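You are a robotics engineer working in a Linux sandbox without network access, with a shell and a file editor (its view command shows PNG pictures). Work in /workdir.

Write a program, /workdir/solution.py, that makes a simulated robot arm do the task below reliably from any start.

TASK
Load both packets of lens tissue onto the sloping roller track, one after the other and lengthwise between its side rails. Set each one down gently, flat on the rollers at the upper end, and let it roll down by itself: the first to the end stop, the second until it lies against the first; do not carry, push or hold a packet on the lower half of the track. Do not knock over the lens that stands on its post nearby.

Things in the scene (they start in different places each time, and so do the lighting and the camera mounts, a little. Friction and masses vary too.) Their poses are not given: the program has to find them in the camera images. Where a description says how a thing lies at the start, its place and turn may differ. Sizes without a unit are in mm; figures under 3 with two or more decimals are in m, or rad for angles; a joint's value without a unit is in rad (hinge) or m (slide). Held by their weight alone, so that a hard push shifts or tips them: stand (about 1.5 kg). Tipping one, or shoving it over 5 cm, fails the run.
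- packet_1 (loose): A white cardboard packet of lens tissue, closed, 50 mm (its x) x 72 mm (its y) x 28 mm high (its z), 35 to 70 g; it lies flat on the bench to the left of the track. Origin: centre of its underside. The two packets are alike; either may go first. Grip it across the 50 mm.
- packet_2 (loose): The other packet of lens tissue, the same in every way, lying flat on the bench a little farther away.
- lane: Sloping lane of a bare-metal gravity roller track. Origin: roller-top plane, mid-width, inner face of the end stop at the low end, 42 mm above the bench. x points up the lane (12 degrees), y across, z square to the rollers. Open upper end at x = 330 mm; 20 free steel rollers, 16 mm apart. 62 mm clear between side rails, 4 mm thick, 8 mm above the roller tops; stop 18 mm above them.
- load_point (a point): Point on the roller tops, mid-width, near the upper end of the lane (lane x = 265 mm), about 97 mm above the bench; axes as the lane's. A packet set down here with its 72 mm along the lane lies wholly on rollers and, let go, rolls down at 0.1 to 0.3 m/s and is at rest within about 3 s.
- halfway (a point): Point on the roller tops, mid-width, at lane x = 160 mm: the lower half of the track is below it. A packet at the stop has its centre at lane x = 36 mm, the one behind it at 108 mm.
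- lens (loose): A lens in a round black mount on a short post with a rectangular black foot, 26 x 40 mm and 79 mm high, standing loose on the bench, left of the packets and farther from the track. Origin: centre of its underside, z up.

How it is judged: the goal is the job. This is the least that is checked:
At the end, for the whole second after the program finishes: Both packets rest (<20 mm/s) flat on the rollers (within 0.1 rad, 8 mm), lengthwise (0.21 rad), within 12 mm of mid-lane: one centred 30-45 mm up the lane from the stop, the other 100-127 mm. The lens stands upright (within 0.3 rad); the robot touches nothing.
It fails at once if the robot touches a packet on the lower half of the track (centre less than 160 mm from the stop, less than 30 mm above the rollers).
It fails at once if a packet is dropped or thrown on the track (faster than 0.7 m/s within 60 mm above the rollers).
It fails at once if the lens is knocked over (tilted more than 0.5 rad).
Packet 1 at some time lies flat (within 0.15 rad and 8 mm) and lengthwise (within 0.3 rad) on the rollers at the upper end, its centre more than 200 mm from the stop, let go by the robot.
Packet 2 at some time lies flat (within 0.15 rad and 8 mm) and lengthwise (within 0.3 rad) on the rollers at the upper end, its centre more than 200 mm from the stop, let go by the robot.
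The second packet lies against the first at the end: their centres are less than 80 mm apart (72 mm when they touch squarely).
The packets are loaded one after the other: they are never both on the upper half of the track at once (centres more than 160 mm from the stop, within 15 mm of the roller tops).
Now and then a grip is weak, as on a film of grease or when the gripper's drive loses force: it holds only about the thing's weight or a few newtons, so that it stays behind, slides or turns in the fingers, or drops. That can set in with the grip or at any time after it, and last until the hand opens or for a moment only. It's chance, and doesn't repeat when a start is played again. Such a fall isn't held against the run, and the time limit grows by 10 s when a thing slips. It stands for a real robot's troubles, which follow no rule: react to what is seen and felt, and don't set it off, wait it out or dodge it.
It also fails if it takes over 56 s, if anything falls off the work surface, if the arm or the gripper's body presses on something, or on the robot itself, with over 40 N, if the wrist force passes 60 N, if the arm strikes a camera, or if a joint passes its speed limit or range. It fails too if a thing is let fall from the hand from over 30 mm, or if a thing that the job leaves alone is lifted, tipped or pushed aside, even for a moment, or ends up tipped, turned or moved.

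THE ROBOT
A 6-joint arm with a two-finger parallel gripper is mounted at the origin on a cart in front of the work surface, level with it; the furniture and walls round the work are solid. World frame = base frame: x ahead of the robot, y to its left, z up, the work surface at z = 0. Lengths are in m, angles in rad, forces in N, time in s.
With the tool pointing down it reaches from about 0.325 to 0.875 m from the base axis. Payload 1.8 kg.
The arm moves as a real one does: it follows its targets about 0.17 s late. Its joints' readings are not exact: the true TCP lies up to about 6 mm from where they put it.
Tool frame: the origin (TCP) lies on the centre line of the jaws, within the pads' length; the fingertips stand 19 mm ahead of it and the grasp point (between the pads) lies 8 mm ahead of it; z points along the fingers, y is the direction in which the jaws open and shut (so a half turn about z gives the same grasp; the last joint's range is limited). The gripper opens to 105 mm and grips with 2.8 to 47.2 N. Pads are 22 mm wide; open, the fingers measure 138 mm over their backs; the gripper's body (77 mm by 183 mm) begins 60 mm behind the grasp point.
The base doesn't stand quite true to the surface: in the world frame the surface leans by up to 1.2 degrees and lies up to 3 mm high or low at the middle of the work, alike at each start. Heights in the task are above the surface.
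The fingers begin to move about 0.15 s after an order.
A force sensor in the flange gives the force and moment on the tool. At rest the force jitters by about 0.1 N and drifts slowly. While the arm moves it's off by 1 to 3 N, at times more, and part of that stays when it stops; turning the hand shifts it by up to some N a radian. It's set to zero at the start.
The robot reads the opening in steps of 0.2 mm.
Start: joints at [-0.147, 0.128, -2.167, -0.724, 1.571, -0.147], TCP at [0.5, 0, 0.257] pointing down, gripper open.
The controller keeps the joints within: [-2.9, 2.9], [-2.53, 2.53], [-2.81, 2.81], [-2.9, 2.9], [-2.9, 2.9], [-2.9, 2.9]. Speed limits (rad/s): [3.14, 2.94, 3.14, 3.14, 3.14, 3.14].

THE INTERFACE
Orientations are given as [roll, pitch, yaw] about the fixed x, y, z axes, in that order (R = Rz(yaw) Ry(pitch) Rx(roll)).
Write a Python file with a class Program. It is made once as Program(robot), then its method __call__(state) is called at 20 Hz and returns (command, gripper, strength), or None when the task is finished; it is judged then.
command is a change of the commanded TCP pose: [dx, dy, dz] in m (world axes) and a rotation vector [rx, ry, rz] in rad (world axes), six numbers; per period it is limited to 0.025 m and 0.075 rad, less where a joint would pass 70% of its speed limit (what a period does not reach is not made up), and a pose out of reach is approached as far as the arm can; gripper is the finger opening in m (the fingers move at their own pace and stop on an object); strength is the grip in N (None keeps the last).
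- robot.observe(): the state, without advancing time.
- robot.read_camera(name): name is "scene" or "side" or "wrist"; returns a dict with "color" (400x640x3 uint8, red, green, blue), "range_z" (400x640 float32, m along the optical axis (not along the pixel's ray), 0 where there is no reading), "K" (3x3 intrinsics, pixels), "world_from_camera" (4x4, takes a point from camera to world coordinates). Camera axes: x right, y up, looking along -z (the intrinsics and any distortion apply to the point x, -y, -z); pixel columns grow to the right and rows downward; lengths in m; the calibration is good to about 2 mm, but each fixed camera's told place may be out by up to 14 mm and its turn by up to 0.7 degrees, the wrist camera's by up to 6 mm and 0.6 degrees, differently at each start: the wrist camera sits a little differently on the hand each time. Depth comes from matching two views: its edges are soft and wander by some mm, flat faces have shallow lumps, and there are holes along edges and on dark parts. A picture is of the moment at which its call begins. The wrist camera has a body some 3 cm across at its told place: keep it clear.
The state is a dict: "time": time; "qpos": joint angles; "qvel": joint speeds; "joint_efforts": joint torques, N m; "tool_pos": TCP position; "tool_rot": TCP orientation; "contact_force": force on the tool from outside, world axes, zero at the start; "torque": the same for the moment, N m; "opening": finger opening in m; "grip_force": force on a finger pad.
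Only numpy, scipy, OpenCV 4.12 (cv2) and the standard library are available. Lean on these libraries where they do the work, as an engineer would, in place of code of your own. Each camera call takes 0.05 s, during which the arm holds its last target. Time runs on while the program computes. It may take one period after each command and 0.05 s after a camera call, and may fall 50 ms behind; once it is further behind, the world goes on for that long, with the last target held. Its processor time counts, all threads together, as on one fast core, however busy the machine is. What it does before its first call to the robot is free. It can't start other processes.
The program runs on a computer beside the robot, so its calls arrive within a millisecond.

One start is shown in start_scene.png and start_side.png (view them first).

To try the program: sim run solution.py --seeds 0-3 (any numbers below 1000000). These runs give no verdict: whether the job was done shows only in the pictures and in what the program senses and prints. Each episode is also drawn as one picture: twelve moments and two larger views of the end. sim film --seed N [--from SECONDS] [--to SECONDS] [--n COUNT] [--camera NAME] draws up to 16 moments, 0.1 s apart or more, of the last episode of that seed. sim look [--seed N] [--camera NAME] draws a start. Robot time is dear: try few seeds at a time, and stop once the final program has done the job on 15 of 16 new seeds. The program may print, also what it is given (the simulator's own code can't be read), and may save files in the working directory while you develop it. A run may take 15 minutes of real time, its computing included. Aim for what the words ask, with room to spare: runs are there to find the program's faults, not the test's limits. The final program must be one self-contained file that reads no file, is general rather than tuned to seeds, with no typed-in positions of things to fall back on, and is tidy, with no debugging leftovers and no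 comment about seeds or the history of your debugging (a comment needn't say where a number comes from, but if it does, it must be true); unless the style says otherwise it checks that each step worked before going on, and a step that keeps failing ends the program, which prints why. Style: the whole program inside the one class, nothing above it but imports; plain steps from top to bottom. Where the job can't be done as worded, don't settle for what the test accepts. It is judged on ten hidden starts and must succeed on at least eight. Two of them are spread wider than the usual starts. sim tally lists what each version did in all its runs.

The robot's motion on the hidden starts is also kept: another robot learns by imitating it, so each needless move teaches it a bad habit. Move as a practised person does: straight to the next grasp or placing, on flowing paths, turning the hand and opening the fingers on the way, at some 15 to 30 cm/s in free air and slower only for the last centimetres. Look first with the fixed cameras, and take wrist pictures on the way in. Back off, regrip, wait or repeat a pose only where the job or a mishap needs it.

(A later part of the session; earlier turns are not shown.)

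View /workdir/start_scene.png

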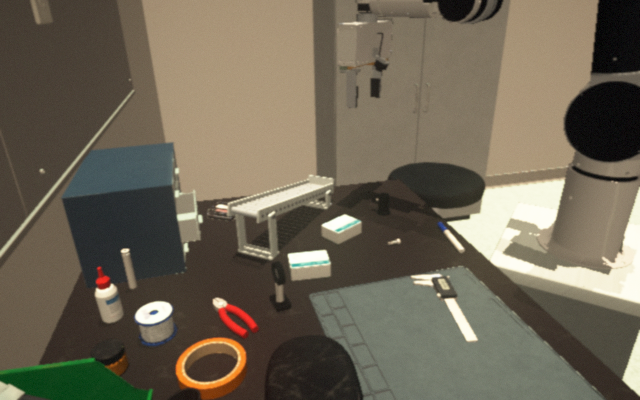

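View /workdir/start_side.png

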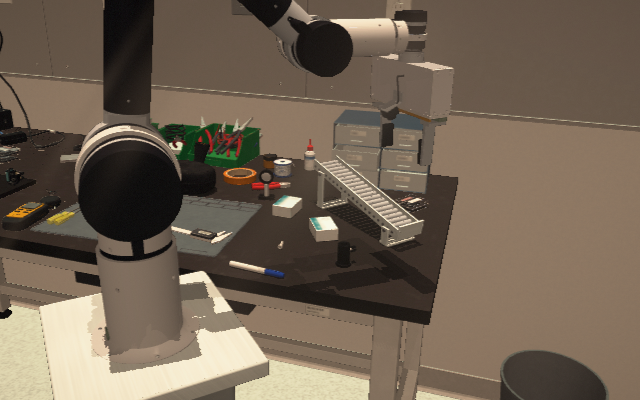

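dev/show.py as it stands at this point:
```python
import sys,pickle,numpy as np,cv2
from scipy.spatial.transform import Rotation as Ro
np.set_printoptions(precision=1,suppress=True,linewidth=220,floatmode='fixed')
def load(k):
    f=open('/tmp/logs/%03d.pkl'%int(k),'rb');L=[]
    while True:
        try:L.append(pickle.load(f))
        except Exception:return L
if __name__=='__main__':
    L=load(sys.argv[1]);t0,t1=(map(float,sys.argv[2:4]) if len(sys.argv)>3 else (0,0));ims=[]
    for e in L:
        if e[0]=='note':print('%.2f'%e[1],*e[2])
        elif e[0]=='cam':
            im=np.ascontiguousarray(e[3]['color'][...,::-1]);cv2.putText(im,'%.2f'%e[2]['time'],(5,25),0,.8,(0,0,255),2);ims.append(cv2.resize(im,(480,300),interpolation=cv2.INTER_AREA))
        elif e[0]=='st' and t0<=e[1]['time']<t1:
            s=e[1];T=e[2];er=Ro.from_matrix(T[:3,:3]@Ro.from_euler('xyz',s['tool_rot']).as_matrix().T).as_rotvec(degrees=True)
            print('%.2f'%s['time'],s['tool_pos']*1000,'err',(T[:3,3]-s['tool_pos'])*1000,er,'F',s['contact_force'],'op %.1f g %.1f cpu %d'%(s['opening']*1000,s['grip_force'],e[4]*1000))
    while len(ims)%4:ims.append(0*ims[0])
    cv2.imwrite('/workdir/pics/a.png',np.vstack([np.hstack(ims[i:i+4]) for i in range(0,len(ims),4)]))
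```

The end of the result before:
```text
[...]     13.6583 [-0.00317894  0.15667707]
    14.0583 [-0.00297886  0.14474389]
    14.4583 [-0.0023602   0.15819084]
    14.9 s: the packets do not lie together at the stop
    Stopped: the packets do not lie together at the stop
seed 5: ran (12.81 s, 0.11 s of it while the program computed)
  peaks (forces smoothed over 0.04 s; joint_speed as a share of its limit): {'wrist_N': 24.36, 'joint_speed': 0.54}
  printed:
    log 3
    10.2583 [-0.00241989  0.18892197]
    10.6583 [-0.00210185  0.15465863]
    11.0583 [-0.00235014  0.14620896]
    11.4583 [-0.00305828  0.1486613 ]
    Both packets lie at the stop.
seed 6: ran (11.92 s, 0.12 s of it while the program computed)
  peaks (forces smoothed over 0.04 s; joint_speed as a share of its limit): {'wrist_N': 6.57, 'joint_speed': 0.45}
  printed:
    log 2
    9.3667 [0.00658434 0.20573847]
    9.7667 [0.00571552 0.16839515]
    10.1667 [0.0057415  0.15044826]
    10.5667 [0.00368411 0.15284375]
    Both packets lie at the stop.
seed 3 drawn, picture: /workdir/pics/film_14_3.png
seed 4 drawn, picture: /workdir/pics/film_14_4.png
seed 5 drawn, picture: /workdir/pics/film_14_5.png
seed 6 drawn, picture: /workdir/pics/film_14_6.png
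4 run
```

```bash
cd /workdir; for k in 2 4 5; do echo == $k; python3 dev/show.py $k | grep -v "packet None"; done; echo == 3;  python3 dev/show.py 3 4 10.3 | cut -c1-150
```

View /workdir/pics/a.png

```text
== 2
0.00 lane [549.8, 326.0, 100.1, -0.3, -12.6, 87.6] (-0.2, 5208, 222, 240, np.float64(11.0), np.float64(0.006))
0.00 lane [549.8, 326.8, 100.1, -0.3, -12.6, 87.6] (-0.1, 4971, 224, 239, np.float64(0.0), np.float64(0.0))
0.00 packet [407.9, 235.9, 15.1, 0.1, -0.6, 31.8]
0.00 GRIP [0.0, 0.0, 17.5, 180.0, 0.0, 0.0]
1.32 packet [429.8, 368.5, 14.4, -0.2, -0.3, 80.6]
1.32 packet [408.5, 236.2, 13.6, 0.0, -0.3, 31.6]
1.52 packet [429.5, 369.0, 14.0, -0.4, -0.2, 79.3]
1.52 packet [409.0, 236.3, 13.4, 0.1, -0.2, 32.7]
2.77 held [-0.7, 0.0, 19.6, 180.0, -0.1, 0.0]
2.77 lane [549.8, 326.8, 100.1, -0.3, -12.6, 87.6] (-0.1, 4971, 224, 239, np.float64(0.0), np.float64(0.0))
2.77 packet [429.7, 368.8, 13.6, -0.3, -0.3, 79.8]
3.12 held [-0.7, 0.0, 19.6, -180.0, -0.1, 0.0]
3.12 lane [550.3, 327.2, 98.0, -0.3, -12.6, 88.0] (-2.2, 16274, 139, 182, np.float64(-1.0), np.float64(0.006))
3.12 packet [430.1, 369.0, 13.5, -0.1, -0.2, 80.4]
3.47 held [-0.9, 0.0, 19.7, 180.0, -0.1, 0.0]
3.47 lane [551.3, 327.2, 98.0, -0.3, -12.6, 87.7] (0.0, 7272, 101, 230, np.float64(-1.0), np.float64(-0.004))
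3.47 packet [431.2, 368.3, 13.5, -0.3, -0.1, 80.2]
4.72 GRIP [-2.2, 1.4, 22.3, 174.0, -10.0, 0.0]
5.37 packet [431.0, 368.0, 13.4, -0.5, -0.1, 80.1]
5.57 packet [430.6, 368.3, 13.3, -0.4, 0.1, 79.5]
6.87 held [-2.8, 0.0, 26.6, -179.0, -10.2, 0.0]
6.87 lane [551.3, 327.2, 98.0, -0.3, -12.6, 87.7] (0.0, 7272, 101, 230, np.float64(-1.0), np.float64(-0.004))
7.17 held [-2.9, 0.0, 26.6, -178.9, -10.2, 0.0]
7.17 lane [551.3, 327.3, 97.4, -0.3, -12.6, 87.7] (-0.6, 5968, 57, 223, np.float64(0.0), np.float64(0.0))
7.47 held [-2.9, 0.0, 26.6, -179.0, -10.2, 0.0]
7.47 lane [550.8, 327.1, 98.6, -0.3, -12.6, 87.7] (1.2, 2169, 28, 234, np.float64(0.5), np.float64(0.0))
== 4
0.00 lane [560.0, 245.4, 98.2, -0.3, -12.5, 81.3] (-2.1, 8001, 306, 214, np.float64(4.0), np.float64(-0.075))
0.00 lane [560.3, 245.3, 98.2, -0.3, -12.5, 81.1] (0.0, 7723, 295, 217, np.float64(0.0), np.float64(-0.003))
0.00 packet [434.3, 312.4, 14.8, -0.3, -0.4, 52.0]
0.00 GRIP [0.0, 0.0, 17.5, 180.0, 0.0, 0.0]
1.11 packet [434.7, 312.2, 14.0, 0.0, -0.3, 51.0]
1.11 packet [415.5, 155.7, 13.1, 0.3, -0.3, 18.1]
1.31 packet [434.8, 311.9, 13.8, 0.0, -0.4, 50.4]
1.31 packet [415.1, 156.5, 12.9, 0.4, -0.4, 16.0]
2.56 held [-0.0, 0.0, 19.2, 179.8, -0.2, 0.0]
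2.56 lane [561.8, 245.3, 97.1, -0.3, -12.5, 81.1] (-1.1, 3009, 40, 149, np.float64(-1.5), np.float64(0.0))
2.56 packet [435.2, 312.2, 13.8, -0.0, -0.4, 51.5]
2.96 held [-0.2, 0.0, 19.2, 179.8, -0.2, 0.0]
2.96 lane [562.5, 245.2, 97.3, -0.3, -12.5, 81.0] (0.2, 14187, 183, 199, np.float64(-0.5), np.float64(-0.002))
2.96 packet [435.4, 311.7, 13.4, -0.1, -0.2, 51.9]
3.36 held [-0.1, 0.0, 19.2, 179.8, -0.2, 0.0]
3.36 lane [562.5, 245.1, 97.3, -0.3, -12.5, 81.2] (0.1, 6352, 100, 220, np.float64(0.0), np.float64(0.004))
3.36 packet [436.3, 311.3, 13.1, -0.3, -0.3, 51.9]
4.61 GRIP [-2.3, 0.0, 19.2, 180.0, -10.0, 0.0]
5.26 packet [436.6, 311.6, 13.1, -0.5, -0.2, 51.5]
5.51 packet [436.4, 311.8, 13.0, -0.2, -0.2, 51.2]
6.81 held [-2.9, 0.0, 21.0, 179.9, -10.2, 0.0]
6.81 lane [562.5, 245.1, 97.3, -0.3, -12.5, 81.2] (0.1, 6352, 100, 220, np.float64(0.0), np.float64(0.004))
7.16 held [-2.6, 0.0, 21.1, 179.9, -10.2, 0.0]
7.16 lane [563.0, 245.2, 96.9, -0.3, -12.5, 81.2] (-0.5, 8351, 75, 211, np.float64(-0.5), np.float64(0.0))
7.46 held [-2.6, 0.0, 21.1, 179.8, -10.2, 0.0]
7.46 lane [563.0, 245.2, 96.9, -0.3, -12.5, 81.2] (0.0, 1076, 28, 243, np.float64(0.0), np.float64(0.0))
== 5
0.00 lane [564.5, 284.1, 100.7, -0.4, -12.6, 92.3] (-1.1, 7267, 259, 211, np.float64(11.5), np.float64(-0.069))
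0.00 lane [564.5, 285.0, 100.7, -0.4, -12.6, 92.3] (-0.2, 6458, 255, 211, np.float64(0.0), np.float64(0.0))
0.00 packet [441.7, 318.5, 17.1, 0.0, -0.6, 66.7]
0.00 GRIP [0.0, 0.0, 17.5, 180.0, 0.0, 0.0]
1.05 packet [441.4, 318.7, 15.5, 0.0, -0.8, 65.9]
1.05 packet [439.4, 144.2, 14.2, 0.4, -0.3, 27.0]
1.25 packet [441.8, 318.7, 15.0, -0.1, -0.6, 65.8]
1.25 packet [439.0, 143.2, 13.8, 0.3, -0.5, 27.5]
2.55 held [0.2, 0.0, 19.5, 179.8, -0.1, 0.0]
2.55 lane [564.0, 285.0, 100.7, -0.4, -12.6, 92.3] (0.0, 91, 44, 137, np.float64(0.5), np.float64(0.0))
2.95 held [0.1, 0.0, 19.5, 179.9, -0.1, 0.0]
2.95 lane [565.2, 285.5, 98.5, -0.4, -12.6, 92.2] (-2.2, 12183, 204, 167, np.float64(-1.0), np.float64(-0.002))
2.95 packet [441.9, 318.9, 14.4, -0.1, -0.3, 65.6]
3.30 held [0.1, 0.0, 19.5, 179.8, -0.1, 0.0]
3.30 lane [565.2, 285.6, 98.3, -0.4, -12.6, 92.1] (-0.3, 7371, 113, 205, np.float64(0.0), np.float64(-0.002))
3.30 packet [442.7, 318.6, 14.2, -0.1, -0.2, 65.2]
4.55 GRIP [-2.3, 0.7, 20.8, 177.0, -10.0, 0.0]
5.20 packet [442.7, 319.7, 14.1, -0.4, 0.0, 67.2]
5.40 packet [442.5, 319.3, 13.8, -0.1, -0.0, 65.6]
6.70 held [-3.5, 0.0, 23.2, -177.1, -10.1, 0.0]
6.70 lane [565.2, 285.6, 98.3, -0.4, -12.6, 92.1] (-0.3, 7371, 113, 205, np.float64(0.0), np.float64(-0.002))
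7.00 held [-3.5, 0.0, 23.2, -177.2, -10.1, 0.0]
7.00 lane [564.7, 285.8, 97.4, -0.4, -12.6, 92.1] (-0.9, 10051, 71, 186, np.float64(0.5), np.float64(0.0))
7.30 held [-3.4, 0.0, 23.2, -177.2, -10.1, 0.0]
7.30 lane [564.2, 285.4, 99.1, -0.4, -12.6, 92.1] (1.7, 1775, 28, 237, np.float64(0.5), np.float64(0.0))
== 3
0.00 lane [552.3, 336.2, 98.6, -0.5, -12.3, 85.0] (0.1, 4823, 219, 243, np.float64(3.5), np.float64(-0.012))
0.00 lane [552.3, 336.0, 98.6, -0.5, -12.3, 85.0] (0.0, 4504, 219, 245, np.float64(0.0), np.float64(0.0))
0.00 packet [411.2, 209.3, 13.4, 0.4, -0.3, 13.1]
0.00 packet [404.6, 363.6, 14.0, 0.3, -0.3, 40.3]
0.00 GRIP [0.0, 0.0, 17.5, 180.0, 0.0, 0.0]
1.21 packet [404.0, 363.7, 13.5, -0.1, -0.5, 42.7]
1.21 packet [410.0, 209.5, 13.1, -0.3, -0.4, 13.8]
1.46 packet [404.3, 364.2, 13.3, -0.3, -0.5, 40.7]
1.46 packet [409.7, 209.9, 13.0, 0.1, -0.6, 14.5]
2.71 held [-1.2, 0.0, 19.3, 179.9, -0.2, 0.0]
2.71 lane [551.3, 336.1, 98.6, -0.5, -12.3, 85.0] (0.0, 33, 50, 182, np.float64(1.0), np.float64(0.0))
2.71 packet [404.2, 364.0, 13.2, -0.2, -0.5, 42.8]
3.16 held [-1.1, 0.0, 19.3, 179.8, -0.2, 0.0]
3.16 lane [550.8, 336.3, 98.0, -0.5, -12.3, 85.2] (-0.6, 12206, 196, 217, np.float64(0.0), np.float64(0.004))
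3.16 packet [404.4, 364.1, 13.1, -0.4, -0.5, 41.5]
3.56 held [-1.2, 0.0, 19.3, 179.9, -0.2, 0.0]
3.56 lane [550.8, 336.3, 97.8, -0.5, -12.3, 85.2] (-0.2, 5541, 92, 213, np.float64(0.0), np.float64(0.0))
3.56 packet [405.4, 364.2, 13.0, -0.4, -0.5, 42.7]
4.01 [548.2 326.8 141.4] err [ 1.8  2.7 -6.9] [ 0.0 -0.3  0.1] F [-1.2 -5.1 -1.6] op 49.8 g 8.3 cpu 0
4.06 [548.3 327.4 138.6] err [ 1.7  2.3 -5.0] [ 0.1 -0.4  0.1] F [-1.8 -5.0 -0.6] op 49.8 g 8.3 cpu 0
4.11 [548.9 328.1 137.2] err [ 1.1  1.7 -3.7] [ 0.0 -0.3  0.0] F [-2.0 -4.9 -0.5] op 49.8 g 8.3 cpu 0
4.16 [549.4 328.6 136.2] err [ 0.6  1.3 -3.4] [-0.0 -0.2  0.0] F [-2.0 -5.1 -1.3] op 49.8 g 8.3 cpu 0
4.21 [549.7 329.0 135.4] err [ 0.3  1.1 -3.3] [-0.1 -0.1 -0.0] F [-1.7 -5.2 -0.7] op 49.8 g 8.3 cpu 0
4.26 [550.0 329.2 134.9] err [ 0.1  1.0 -3.5] [-0.1 -0.1 -0.0] F [-1.9 -4.6 -0.7] op 49.8 g 8.3 cpu 0
4.31 [550.2 329.5 134.5] err [-0.1  0.9 -3.8] [-0.1 -0.0 -0.0] F [-2.4 -5.3 -0.6] op 49.8 g 8.3 cpu 0
4.36 [550.4 329.7 134.1] err [-0.3  0.8 -4.0] [-0.1  0.0 -0.0] F [-2.0 -5.0 -0.3] op 49.8 g 8.3 cpu 0
4.41 [550.5 329.9 133.6] err [-0.4  0.8 -4.2] [-0.1  0.1 -0.1] F [-1.8 -4.8 -0.3] op 49.8 g 8.3 cpu 0
4.46 [550.6 330.0 132.9] err [-0.5  0.8 -4.2] [-0.1  0.1 -0.1] F [-2.0 -4.4 -0.3] op 49.8 g 8.3 cpu 0
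4.51 [550.6 330.2 132.2] err [-0.4  0.6 -3.6] [-0.1  0.1 -0.1] F [-2.4 -4.7 -0.6] op 49.8 g 8.3 cpu 0
4.56 [550.6 330.3 131.4] err [-0.5  0.5 -3.0] [-0.1  0.1 -0.1] F [-1.9 -5.1 -0.7] op 49.8 g 8.3 cpu 0
4.61 [550.6 330.5 130.5] err [-0.4  0.4 -2.4] [-0.1  0.0 -0.1] F [-1.9 -5.1 -0.7] op 49.8 g 8.3 cpu 0
4.66 [550.7 330.6 130.1] err [-0.5  0.2 -1.3] [-0.1  0.1 -0.1] F [-1.9 -5.3  0.9] op 49.8 g 8.3 cpu 0
4.71 [550.7 330.7 129.7] err [-0.6  0.1 -1.0] [-0.1  0.1 -0.1] F [-2.1 -5.3  0.9] op 49.8 g 8.3 cpu 0
4.76 [550.7 330.8 129.5] err [-0.6 -0.0 -0.8] [-0.1  0.1 -0.1] F [-1.6 -5.2  0.5] op 50.0 g 8.3 cpu 0
4.81 [550.7 330.8 129.5] err [-0.6  0.0 -0.8] [-0.1  0.0 -0.0] F [-1.9 -5.2  0.3] op 50.0 g 8.3 cpu 0
4.86 GRIP [0.0, 0.0, 17.5, 180.0, 0.0, 0.0]
4.86 [550.7 330.8 129.4] err [-0.6 -0.2  0.4] [-0.1  0.0 -0.0] F [-1.6 -4.9  0.0] op 54.1 g 0.0 cpu 12
4.91 [550.7 330.8 129.4] err [-0.7 -1.0  3.7] [-0.1  0.0 -0.0] F [-2.1 -5.4 -0.4] op 61.7 g 0.0 cpu 0
4.96 [550.7 330.8 129.5] err [-0.9 -2.2  9.1] [-0.1  0.0 -0.0] F [-1.9 -5.2 -0.3] op 69.3 g 0.0 cpu 0
5.01 [550.7 330.8 129.5] err [-1.0 -3.9 16.8] [-0.1  0.0 -0.0] F [-1.8 -5.4  0.2] op 72.2 g 0.0 cpu 0
5.06 [550.7 330.8 129.7] err [-6.1 -3.7 21.2] [-1.0  0.5 -3.4] F [-1.8 -4.8 -0.5] op 73.4 g 0.0 cpu 0
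5.11 [550.1 330.5 131.2] err [-13.4  -1.8  21.5] [-1.8  0.7 -6.7] F [-1.6 -4.5 -1.6] op 73.8 g 0.0 cpu 0
5.16 [549.5 330.3 135.5] err [-22.0   0.6  17.7] [-2.7  1.0 -9.5] F [-1.0 -5.0 -1.5] op 74.0 g 0.0 cpu 0
5.21 [549.9 329.7 143.1] err [-32.4   3.6   9.7] [ -3.3   1.6 -11.2] F [-0.8 -5.7  0.6] op 74.0 g 0.0 cpu 0
5.26 [547.5 329.8 150.0] err [-40.4   6.2   1.9] [ -3.7   2.1 -12.3] F [-0.2 -5.1  0.4] op 74.0 g 0.0 cpu 0
5.31 [541.8 330.8 154.2] err [-45.5   8.0  -4.1] [ -4.0   2.4 -13.0] F [-0.2 -5.5 -0.0] op 74.0 g 0.0 cpu 0
5.36 [533.5 332.6 155.8] err [-48.5   9.3  -8.1] [ -4.1   2.4 -13.4] F [-1.4 -3.4 -0.2] op 74.0 g 0.0 cpu 0
5.41 [523.8 334.7 155.5] err [-50.3  10.2 -10.9] [ -4.1   2.2 -13.7] F [-0.9 -3.5 -0.2] op 74.0 g 0.0 cpu 0
5.46 [513.0 337.1 153.7] err [-51.4  11.0 -13.3] [ -4.1   2.0 -13.8] F [-1.6 -2.7 -1.1] op 74.0 g 0.0 cpu 0
5.51 [502.0 339.9 151.6] err [-55.4  12.4 -18.2] [ -4.3   1.9 -14.6] F [-2.3 -3.4  0.3] op 74.0 g 0.0 cpu 0
5.56 packet [404.9, 365.1, 12.8, -0.8, -0.3, 41.7]
5.56 [491.0 343.0 149.3] err [-59.4  13.7 -25.6] [ -4.5   2.0 -15.3] F [-0.7 -3.5 -0.2] op 74.0 g 0.0 cpu 17
5.66 [468.1 349.8 142.3] err [-50.2  11.1 -30.7] [ -3.8   1.5 -12.5] F [-3.3 -2.6 -0.9] op 74.0 g 0.0 cpu 0
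5.71 [458.5 352.6 138.5] err [-48.2  10.6 -38.0] [ -3.4   1.3 -10.8] F [-1.4 -2.5  1.0] op 74.0 g 0.0 cpu 0
5.76 [448.9 355.8 135.1] err [-44.4   9.1 -53.5] [-2.8  1.2 -7.9] F [-1.8 -2.2  0.6] op 74.0 g 0.0 cpu 0
5.81 packet [404.8, 364.4, 12.7, -0.2, -0.4, 42.9]
5.81 [439.1 359.9 130.3] err [-34.8   4.9 -65.3] [-2.1  1.3 -4.8] F [-2.0 -2.4  2.5] op 74.0 g 0.0 cpu 22
5.91 [422.2 366.8 111.9] err [-17.9  -2.2 -55.2] [-1.3  1.3 -1.3] F [-3.3 -1.0  1.4] op 74.0 g 0.0 cpu 0
5.96 [416.4 368.1 100.0] err [-12.0  -3.6 -50.0] [-0.9  1.1 -0.5] F [-3.0 -1.4  0.8] op 74.0 g 0.0 cpu 0
6.01 [413.3 368.8  88.5] err [ -8.8  -4.4 -43.8] [-0.7  0.9 -0.1] F [-2.0 -1.9 -0.2] op 74.0 g 0.0 cpu 0
6.06 [411.5 368.7  77.2] err [ -7.0  -4.3 -36.8] [-0.6  0.8  0.1] F [-1.6 -1.8 -0.2] op 74.0 g 0.0 cpu 0
6.11 [410.3 368.1  67.0] err [ -5.7  -3.8 -29.9] [-0.4  0.6  0.2] F [-1.7 -1.5 -1.1] op 74.0 g 0.0 cpu 0
6.16 [409.5 367.5  58.5] err [ -4.9  -3.2 -24.1] [-0.3  0.5  0.2] F [-1.3 -1.5 -0.3] op 74.0 g 0.0 cpu 0
6.21 [408.7 367.0  51.7] err [ -4.1  -2.7 -19.5] [-0.2  0.4  0.2] F [-1.7 -1.8 -0.6] op 74.0 g 0.0 cpu 0
6.26 [408.1 366.6  46.6] err [ -3.5  -2.3 -16.1] [-0.2  0.3  0.2] F [-1.6 -1.5 -0.7] op 74.0 g 0.0 cpu 0
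6.31 [407.8 366.4  42.7] err [ -3.2  -2.1 -12.5] [-0.2  0.4  0.2] F [-1.9 -1.4 -0.5] op 74.0 g 0.0 cpu 0
6.36 [407.5 366.2  39.6] err [-2.9 -1.9 -9.4] [-0.2  0.4  0.2] F [-1.4 -1.4  0.1] op 74.0 g 0.0 cpu 0
6.41 [407.2 366.0  37.0] err [-2.6 -1.6 -6.8] [-0.2  0.4  0.1] F [-1.5 -1.6 -0.1] op 74.0 g 0.0 cpu 0
6.46 [406.9 365.8  35.0] err [-2.2 -1.4 -4.8] [-0.2  0.3  0.1] F [-1.1 -1.2 -0.5] op 74.0 g 0.0 cpu 0
6.51 [406.7 365.6  33.9] err [-2.0 -1.3 -3.6] [-0.2  0.3  0.1] F [-1.2 -1.8 -0.4] op 74.0 g 0.0 cpu 0
6.56 [406.6 365.6  33.4] err [-2.0 -1.3 -3.1] [-0.2  0.3  0.0] F [-1.6 -2.2  0.2] op 69.9 g 0.0 cpu 0
6.61 [406.7 365.7  33.3] err [-2.1 -1.3 -3.0] [-0.2  0.3  0.0] F [-1.5 -1.7 -0.2] op 62.1 g 0.0 cpu 0
6.66 [406.7 365.7  33.2] err [-2.1 -1.3 -3.0] [-0.2  0.3  0.0] F [-0.8 -1.4  0.3] op 53.3 g 0.0 cpu 0
6.71 [406.5 365.5  33.2] err [-1.8 -1.2 -1.8] [-0.2  0.3  0.0] F [-0.8 -1.5  2.7] op 49.8 g 20.0 cpu 13
6.76 [406.4 365.5  33.1] err [-1.7 -1.1  1.6] [-0.2  0.4 -0.0] F [-0.9 -1.5  3.1] op 49.8 g 20.0 cpu 0
6.81 [406.3 365.4  33.1] err [-1.7 -1.1  7.2] [-0.2  0.4 -0.0] F [-0.6 -1.0  4.8] op 49.8 g 20.0 cpu 0
6.86 [406.2 365.4  33.1] err [-1.6 -1.0 15.1] [-0.2  0.4 -0.0] F [-0.2 -0.6  7.3] op 49.8 g 20.0 cpu 0
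6.91 [405.8 365.1  33.1] err [-1.2 -0.8 25.5] [-0.1  0.3  0.2] F [-0.8 -1.3 -0.1] op 49.8 g 20.0 cpu 0
6.96 [404.3 364.0  33.5] err [ 1.1  0.1 37.3] [ 0.3 -0.2  1.0] F [-1.3 -1.3 -1.9] op 49.8 g 20.0 cpu 0
7.01 [402.9 363.0  36.5] err [ 6.2  0.1 54.0] [ 1.1 -0.8  3.1] F [-1.7 -1.5 -2.3] op 49.8 g 20.0 cpu 0
7.06 held [-3.6, 0.0, 20.4, 179.8, -0.5, 0.0]
7.06 lane [550.8, 336.3, 97.8, -0.5, -12.3, 85.2] (-0.2, 5541, 92, 213, np.float64(0.0), np.float64(0.0))
7.06 [402.5 363.1  43.3] err [13.8 -2.0 65.9] [ 1.9 -1.3  5.9] F [-1.9 -1.4 -1.4] op 49.8 g 20.0 cpu 18
7.16 [404.0 365.0  66.1] err [19.2 -5.8 54.6] [ 2.1 -1.3  6.8] F [-2.9 -1.8 -0.2] op 49.8 g 20.0 cpu 0
7.21 [405.9 366.2  78.9] err [25.8 -9.3 52.0] [ 2.5 -1.3  8.5] F [-2.8 -0.4  0.3] op 49.8 g 20.0 cpu 0
7.26 [408.2 365.6  90.6] err [ 33.3 -11.3  49.1] [ 2.9 -1.6  9.9] F [-1.9 -2.4 -0.1] op 49.8 g 20.0 cpu 0
7.31 [411.3 363.5 101.5] err [ 43.1 -12.6  46.5] [ 3.6 -2.0 11.8] F [-3.6 -2.3 -0.9] op 49.8 g 20.0 cpu 0
7.36 held [-3.7, 0.0, 20.3, 179.9, -0.4, 0.0]
7.36 lane [550.9, 336.4, 97.3, -0.5, -12.3, 85.1] (-0.5, 8473, 71, 166, np.float64(0.0), np.float64(-0.002))
7.36 [416.8 361.4 112.4] err [ 51.1 -14.1  41.6] [ 4.0 -2.3 13.4] F [-2.7 -1.7 -0.1] op 49.8 g 20.0 cpu 18
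7.46 [434.1 357.5 132.6] err [ 47.8 -13.8  26.1] [ 3.5 -2.0 12.0] F [-0.8 -3.9  0.6] op 49.8 g 20.0 cpu 0
7.51 [442.1 355.4 139.3] err [ 54.3 -15.5  22.5] [ 3.8 -2.2 13.5] F [-2.3 -2.6  0.2] op 49.8 g 20.0 cpu 0
7.56 [450.7 353.3 144.3] err [ 60.9 -17.1  18.9] [ 4.2 -2.4 14.6] F [-3.2 -2.9  0.2] op 49.8 g 20.0 cpu 0
7.61 [461.2 350.8 148.7] err [ 63.1 -17.8  14.1] [ 4.2 -2.5 14.4] F [-2.7 -4.4 -1.7] op 49.8 g 20.0 cpu 0
7.66 [473.9 348.1 154.4] err [ 64.2 -18.2   5.8] [ 3.9 -2.3 13.8] F [-3.3 -3.3 -0.7] op 49.8 g 20.0 cpu 0
7.71 held [-3.6, 0.0, 20.4, 179.9, -0.5, 0.0]
7.71 lane [550.9, 336.4, 97.5, -0.5, -12.3, 85.1] (0.3, 4407, 61, 209, np.float64(0.0), np.float64(0.0))
7.71 [488.1 345.2 159.7] err [ 59.1 -17.0  -4.0] [ 3.0 -1.7 10.7] F [-2.1 -4.8 -0.0] op 49.8 g 20.0 cpu 16
7.81 [514.8 338.7 163.3] err [ 34.9 -10.4 -11.9] [ 1.2 -0.5  4.6] F [-0.9 -4.8  0.1] op 50.0 g 3.6 cpu 0
7.86 [524.1 335.8 161.6] err [ 25.7  -6.7 -14.2] [ 0.7 -0.3  2.7] F [-1.5 -5.3 -0.8] op 49.8 g 20.0 cpu 0
7.91 [531.6 333.8 159.1] err [ 18.3  -4.0 -14.9] [ 0.4 -0.2  1.5] F [-0.5 -5.9 -0.5] op 49.8 g 20.0 cpu 0
7.96 [537.2 332.6 155.8] err [ 12.8  -2.3 -14.1] [ 0.2 -0.1  0.7] F [-1.3 -5.1 -0.6] op 49.8 g 20.0 cpu 0
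8.01 [540.2 332.0 151.4] err [  9.8  -1.2 -11.7] [ 0.2 -0.2  0.3] F [-1.1 -4.6 -0.5] op 49.8 g 20.0 cpu 0
8.06 [541.9 331.7 146.7] err [ 8.2 -0.6 -8.7] [ 0.2 -0.5 -0.0] F [-1.3 -4.4 -0.7] op 49.8 g 20.0 cpu 0
8.11 [543.1 331.6 142.8] err [ 7.0 -0.2 -6.1] [ 0.2 -0.6 -0.1] F [-1.4 -5.1 -1.5] op 49.8 g 20.0 cpu 0
8.16 [545.4 332.1 141.5] err [ 4.8 -0.5 -5.8] [ 0.1 -0.4 -0.2] F [-1.9 -5.3  1.2] op 49.8 g 20.0 cpu 0
8.21 [546.5 332.2 139.7] err [ 3.6 -0.3 -4.8] [ 0.0 -0.3 -0.2] F [-2.0 -5.0 -0.0] op 49.8 g 20.0 cpu 0
8.26 [547.2 332.1 138.0] err [ 2.9 -0.3 -3.2] [ 0.0 -0.3 -0.2] F [-1.9 -4.3 -0.7] op 49.8 g 20.0 cpu 0
8.31 [548.0 332.1 136.8] err [ 2.2 -0.1 -2.7] [ 0.0 -0.2 -0.1] F [-1.9 -5.0 -0.9] op 49.8 g 20.0 cpu 0
8.36 [548.6 332.1 136.1] err [ 1.6  0.1 -2.7] [-0.0 -0.2 -0.1] F [-1.7 -4.8 -0.7] op 49.8 g 20.0 cpu 0
8.41 [549.2 332.0 135.6] err [ 1.1  0.2 -2.9] [-0.0 -0.1 -0.1] F [-1.7 -4.9 -1.2] op 49.8 g 20.0 cpu 0
8.46 [549.6 332.1 135.4] err [ 0.6  0.3 -3.3] [-0.1 -0.1 -0.1] F [-1.8 -4.8 -1.2] op 49.8 g 20.0 cpu 0
8.51 [550.0 332.2 135.1] err [ 0.3  0.4 -3.7] [-0.1 -0.0 -0.1] F [-2.0 -4.9 -0.9] op 49.8 g 20.0 cpu 0
8.56 [550.3 332.3 134.8] err [-0.0  0.4 -4.1] [-0.1  0.0 -0.1] F [-2.3 -4.9  1.0] op 49.8 g 20.0 cpu 0
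8.61 [550.8 332.5 134.6] err [-0.5  0.4 -4.6] [-0.2  0.1 -0.1] F [-2.7 -5.8  3.8] op 49.8 g 20.0 cpu 0
8.66 [551.4 332.7 134.5] err [-1.0  0.3 -4.7] [-0.2  0.2 -0.1] F [-3.8 -6.3  6.0] op 49.8 g 20.0 cpu 0
8.71 [551.8 332.8 134.4] err [-1.5  0.1 -4.7] [-0.2  0.3 -0.1] F [-3.9 -7.7  9.7] op 49.8 g 20.0 cpu 0
8.76 [552.3 333.0 134.4] err [-2.0 -0.0 -5.0] [-0.3  0.4 -0.1] F [-4.6 -8.4 12.3] op 49.8 g 20.0 cpu 0
8.81 [552.7 333.2 134.4] err [-2.4 -0.2 -5.2] [-0.3  0.5 -0.1] F [-5.2 -8.3 13.8] op 49.8 g 20.0 cpu 0
8.86 [553.0 333.3 134.4] err [-2.6 -0.2 -5.4] [-0.3  0.5 -0.1] F [-5.8 -8.8 14.3] op 49.8 g 20.0 cpu 0
8.91 [553.2 333.4 134.4] err [-2.8 -0.2 -5.6] [-0.3  0.6 -0.1] F [-5.9 -9.0 14.9] op 49.8 g 20.0 cpu 0
8.96 [553.3 333.4 134.4] err [-3.0 -0.3 -5.8] [-0.4  0.6 -0.1] F [-6.1 -9.0 15.8] op 49.8 g 20.0 cpu 0
9.01 [553.5 333.5 134.4] err [-3.1 -0.3 -6.0] [-0.4  0.6 -0.1] F [-6.0 -9.3 16.2] op 49.8 g 20.0 cpu 0
9.06 [553.6 333.6 134.4] err [-3.2 -0.3 -6.2] [-0.4  0.7 -0.1] F [-6.2 -9.0 16.4] op 49.8 g 20.0 cpu 0
9.11 [553.7 333.6 134.4] err [-3.4 -0.3 -6.4] [-0.4  0.7 -0.1] F [-6.2 -9.0 17.7] op 49.8 g 20.0 cpu 0
9.16 [553.9 333.7 134.4] err [-3.5 -0.3 -6.6] [-0.4  0.7 -0.1] F [-6.6 -9.3 18.6] op 49.8 g 20.1 cpu 0
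9.21 [554.0 333.7 134.4] err [-3.6 -0.3 -6.7] [-0.4  0.7 -0.1] F [-6.3 -9.6 19.3] op 49.8 g 20.1 cpu 0
9.26 [554.2 333.8 134.5] err [-3.8 -0.3 -7.0] [-0.4  0.8 -0.1] F [ -6.6 -10.2  19.9] op 49.8 g 20.1 cpu 0
9.31 [554.3 333.8 134.4] err [-3.9 -0.4 -7.1] [-0.4  0.8 -0.1] F [-7.0 -9.6 20.5] op 49.8 g 20.1 cpu 0
9.36 [554.4 333.9 134.4] err [-4.0 -0.4 -7.3] [-0.5  0.8 -0.1] F [ -6.5 -10.0  21.0] op 49.8 g 20.1 cpu 0
9.41 [554.6 333.9 134.4] err [-4.2 -0.4 -7.5] [-0.5  0.9 -0.1] F [ -7.0 -10.5  21.6] op 49.8 g 20.1 cpu 0
9.46 [554.7 334.0 134.4] err [-4.3 -0.5 -6.9] [-0.5  0.9 -0.1] F [ -7.2 -10.1  21.7] op 49.8 g 20.1 cpu 0
9.51 [554.9 334.0 134.4] err [-4.5 -0.6 -6.9] [-0.5  0.9 -0.1] F [ -7.4 -10.9  23.1] op 49.8 g 20.1 cpu 0
9.56 [555.0 334.1 134.4] err [-4.6 -0.6 -6.9] [-0.5  0.9 -0.1] F [ -6.0 -10.1  22.5] op 49.8 g 20.1 cpu 0
9.61 [555.0 334.1 134.4] err [-4.6 -0.6 -6.9] [-0.5  0.9 -0.1] F [-6.6 -9.8 21.7] op 49.8 g 20.1 cpu 0
9.66 [554.5 333.9 133.3] err [-4.2 -0.8 -4.4] [-0.4  0.8 -0.1] F [-1.8 -5.1  0.2] op 53.9 g 0.0 cpu 1
9.71 [554.2 333.8 132.3] err [-3.9 -1.4 -0.4] [-0.4  0.7 -0.1] F [-2.4 -5.1 -2.1] op 61.7 g 0.0 cpu 0
9.76 [554.2 333.8 131.8] err [-4.0 -2.6  5.5] [-0.4  0.7 -0.1] F [-2.1 -5.1 -0.5] op 69.1 g 0.0 cpu 0
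9.81 [553.7 333.6 131.2] err [-3.8 -4.1 13.8] [-0.3  0.5 -0.1] F [-2.1 -4.7  0.6] op 72.2 g 0.0 cpu 0
9.86 [552.6 333.2 129.9] err [-3.0 -5.9 24.8] [-0.2  0.2 -0.1] F [-1.6 -5.0 -0.4] op 73.4 g 0.0 cpu 0
9.91 [551.5 332.7 130.1] err [-2.1 -7.3 33.0] [-0.1 -0.2 -0.1] F [-2.0 -4.1 -1.6] op 73.6 g 0.0 cpu 0
9.96 [551.1 331.6 134.0] err [-1.8 -7.8 35.9] [ 0.0 -0.4  0.0] F [-2.0 -4.2 -1.8] op 73.8 g 0.0 cpu 0
10.01 [551.0 330.1 141.2] err [-1.9 -7.5 34.2] [ 0.0 -0.4  0.1] F [-2.1 -4.9 -0.9] op 73.8 g 0.0 cpu 0
10.06 [551.4 328.5 150.4] err [-2.4 -6.9 29.3] [-0.0 -0.2  0.1] F [-1.7 -5.7 -0.3] op 73.8 g 0.0 cpu 0
10.11 [551.8 327.0 159.7] err [-2.9 -6.1 23.4] [-0.1  0.0  0.1] F [-1.2 -4.7  0.2] op 73.8 g 0.0 cpu 0
10.16 [551.9 325.5 167.9] err [-3.1 -5.3 18.0] [-0.2  0.2  0.1] F [-2.2 -5.0  0.2] op 73.8 g 0.0 cpu 0
10.21 [551.7 324.3 174.3] err [-2.9 -4.1 11.7] [-0.2  0.3  0.1] F [-1.9 -5.1  0.0] op 73.8 g 0.0 cpu 0
10.26 [551.3 323.1 179.1] err [-2.5 -2.9  6.9] [-0.2  0.2  0.1] F [-2.1 -5.7 -0.7] op 73.8 g 0.0 cpu 6
```

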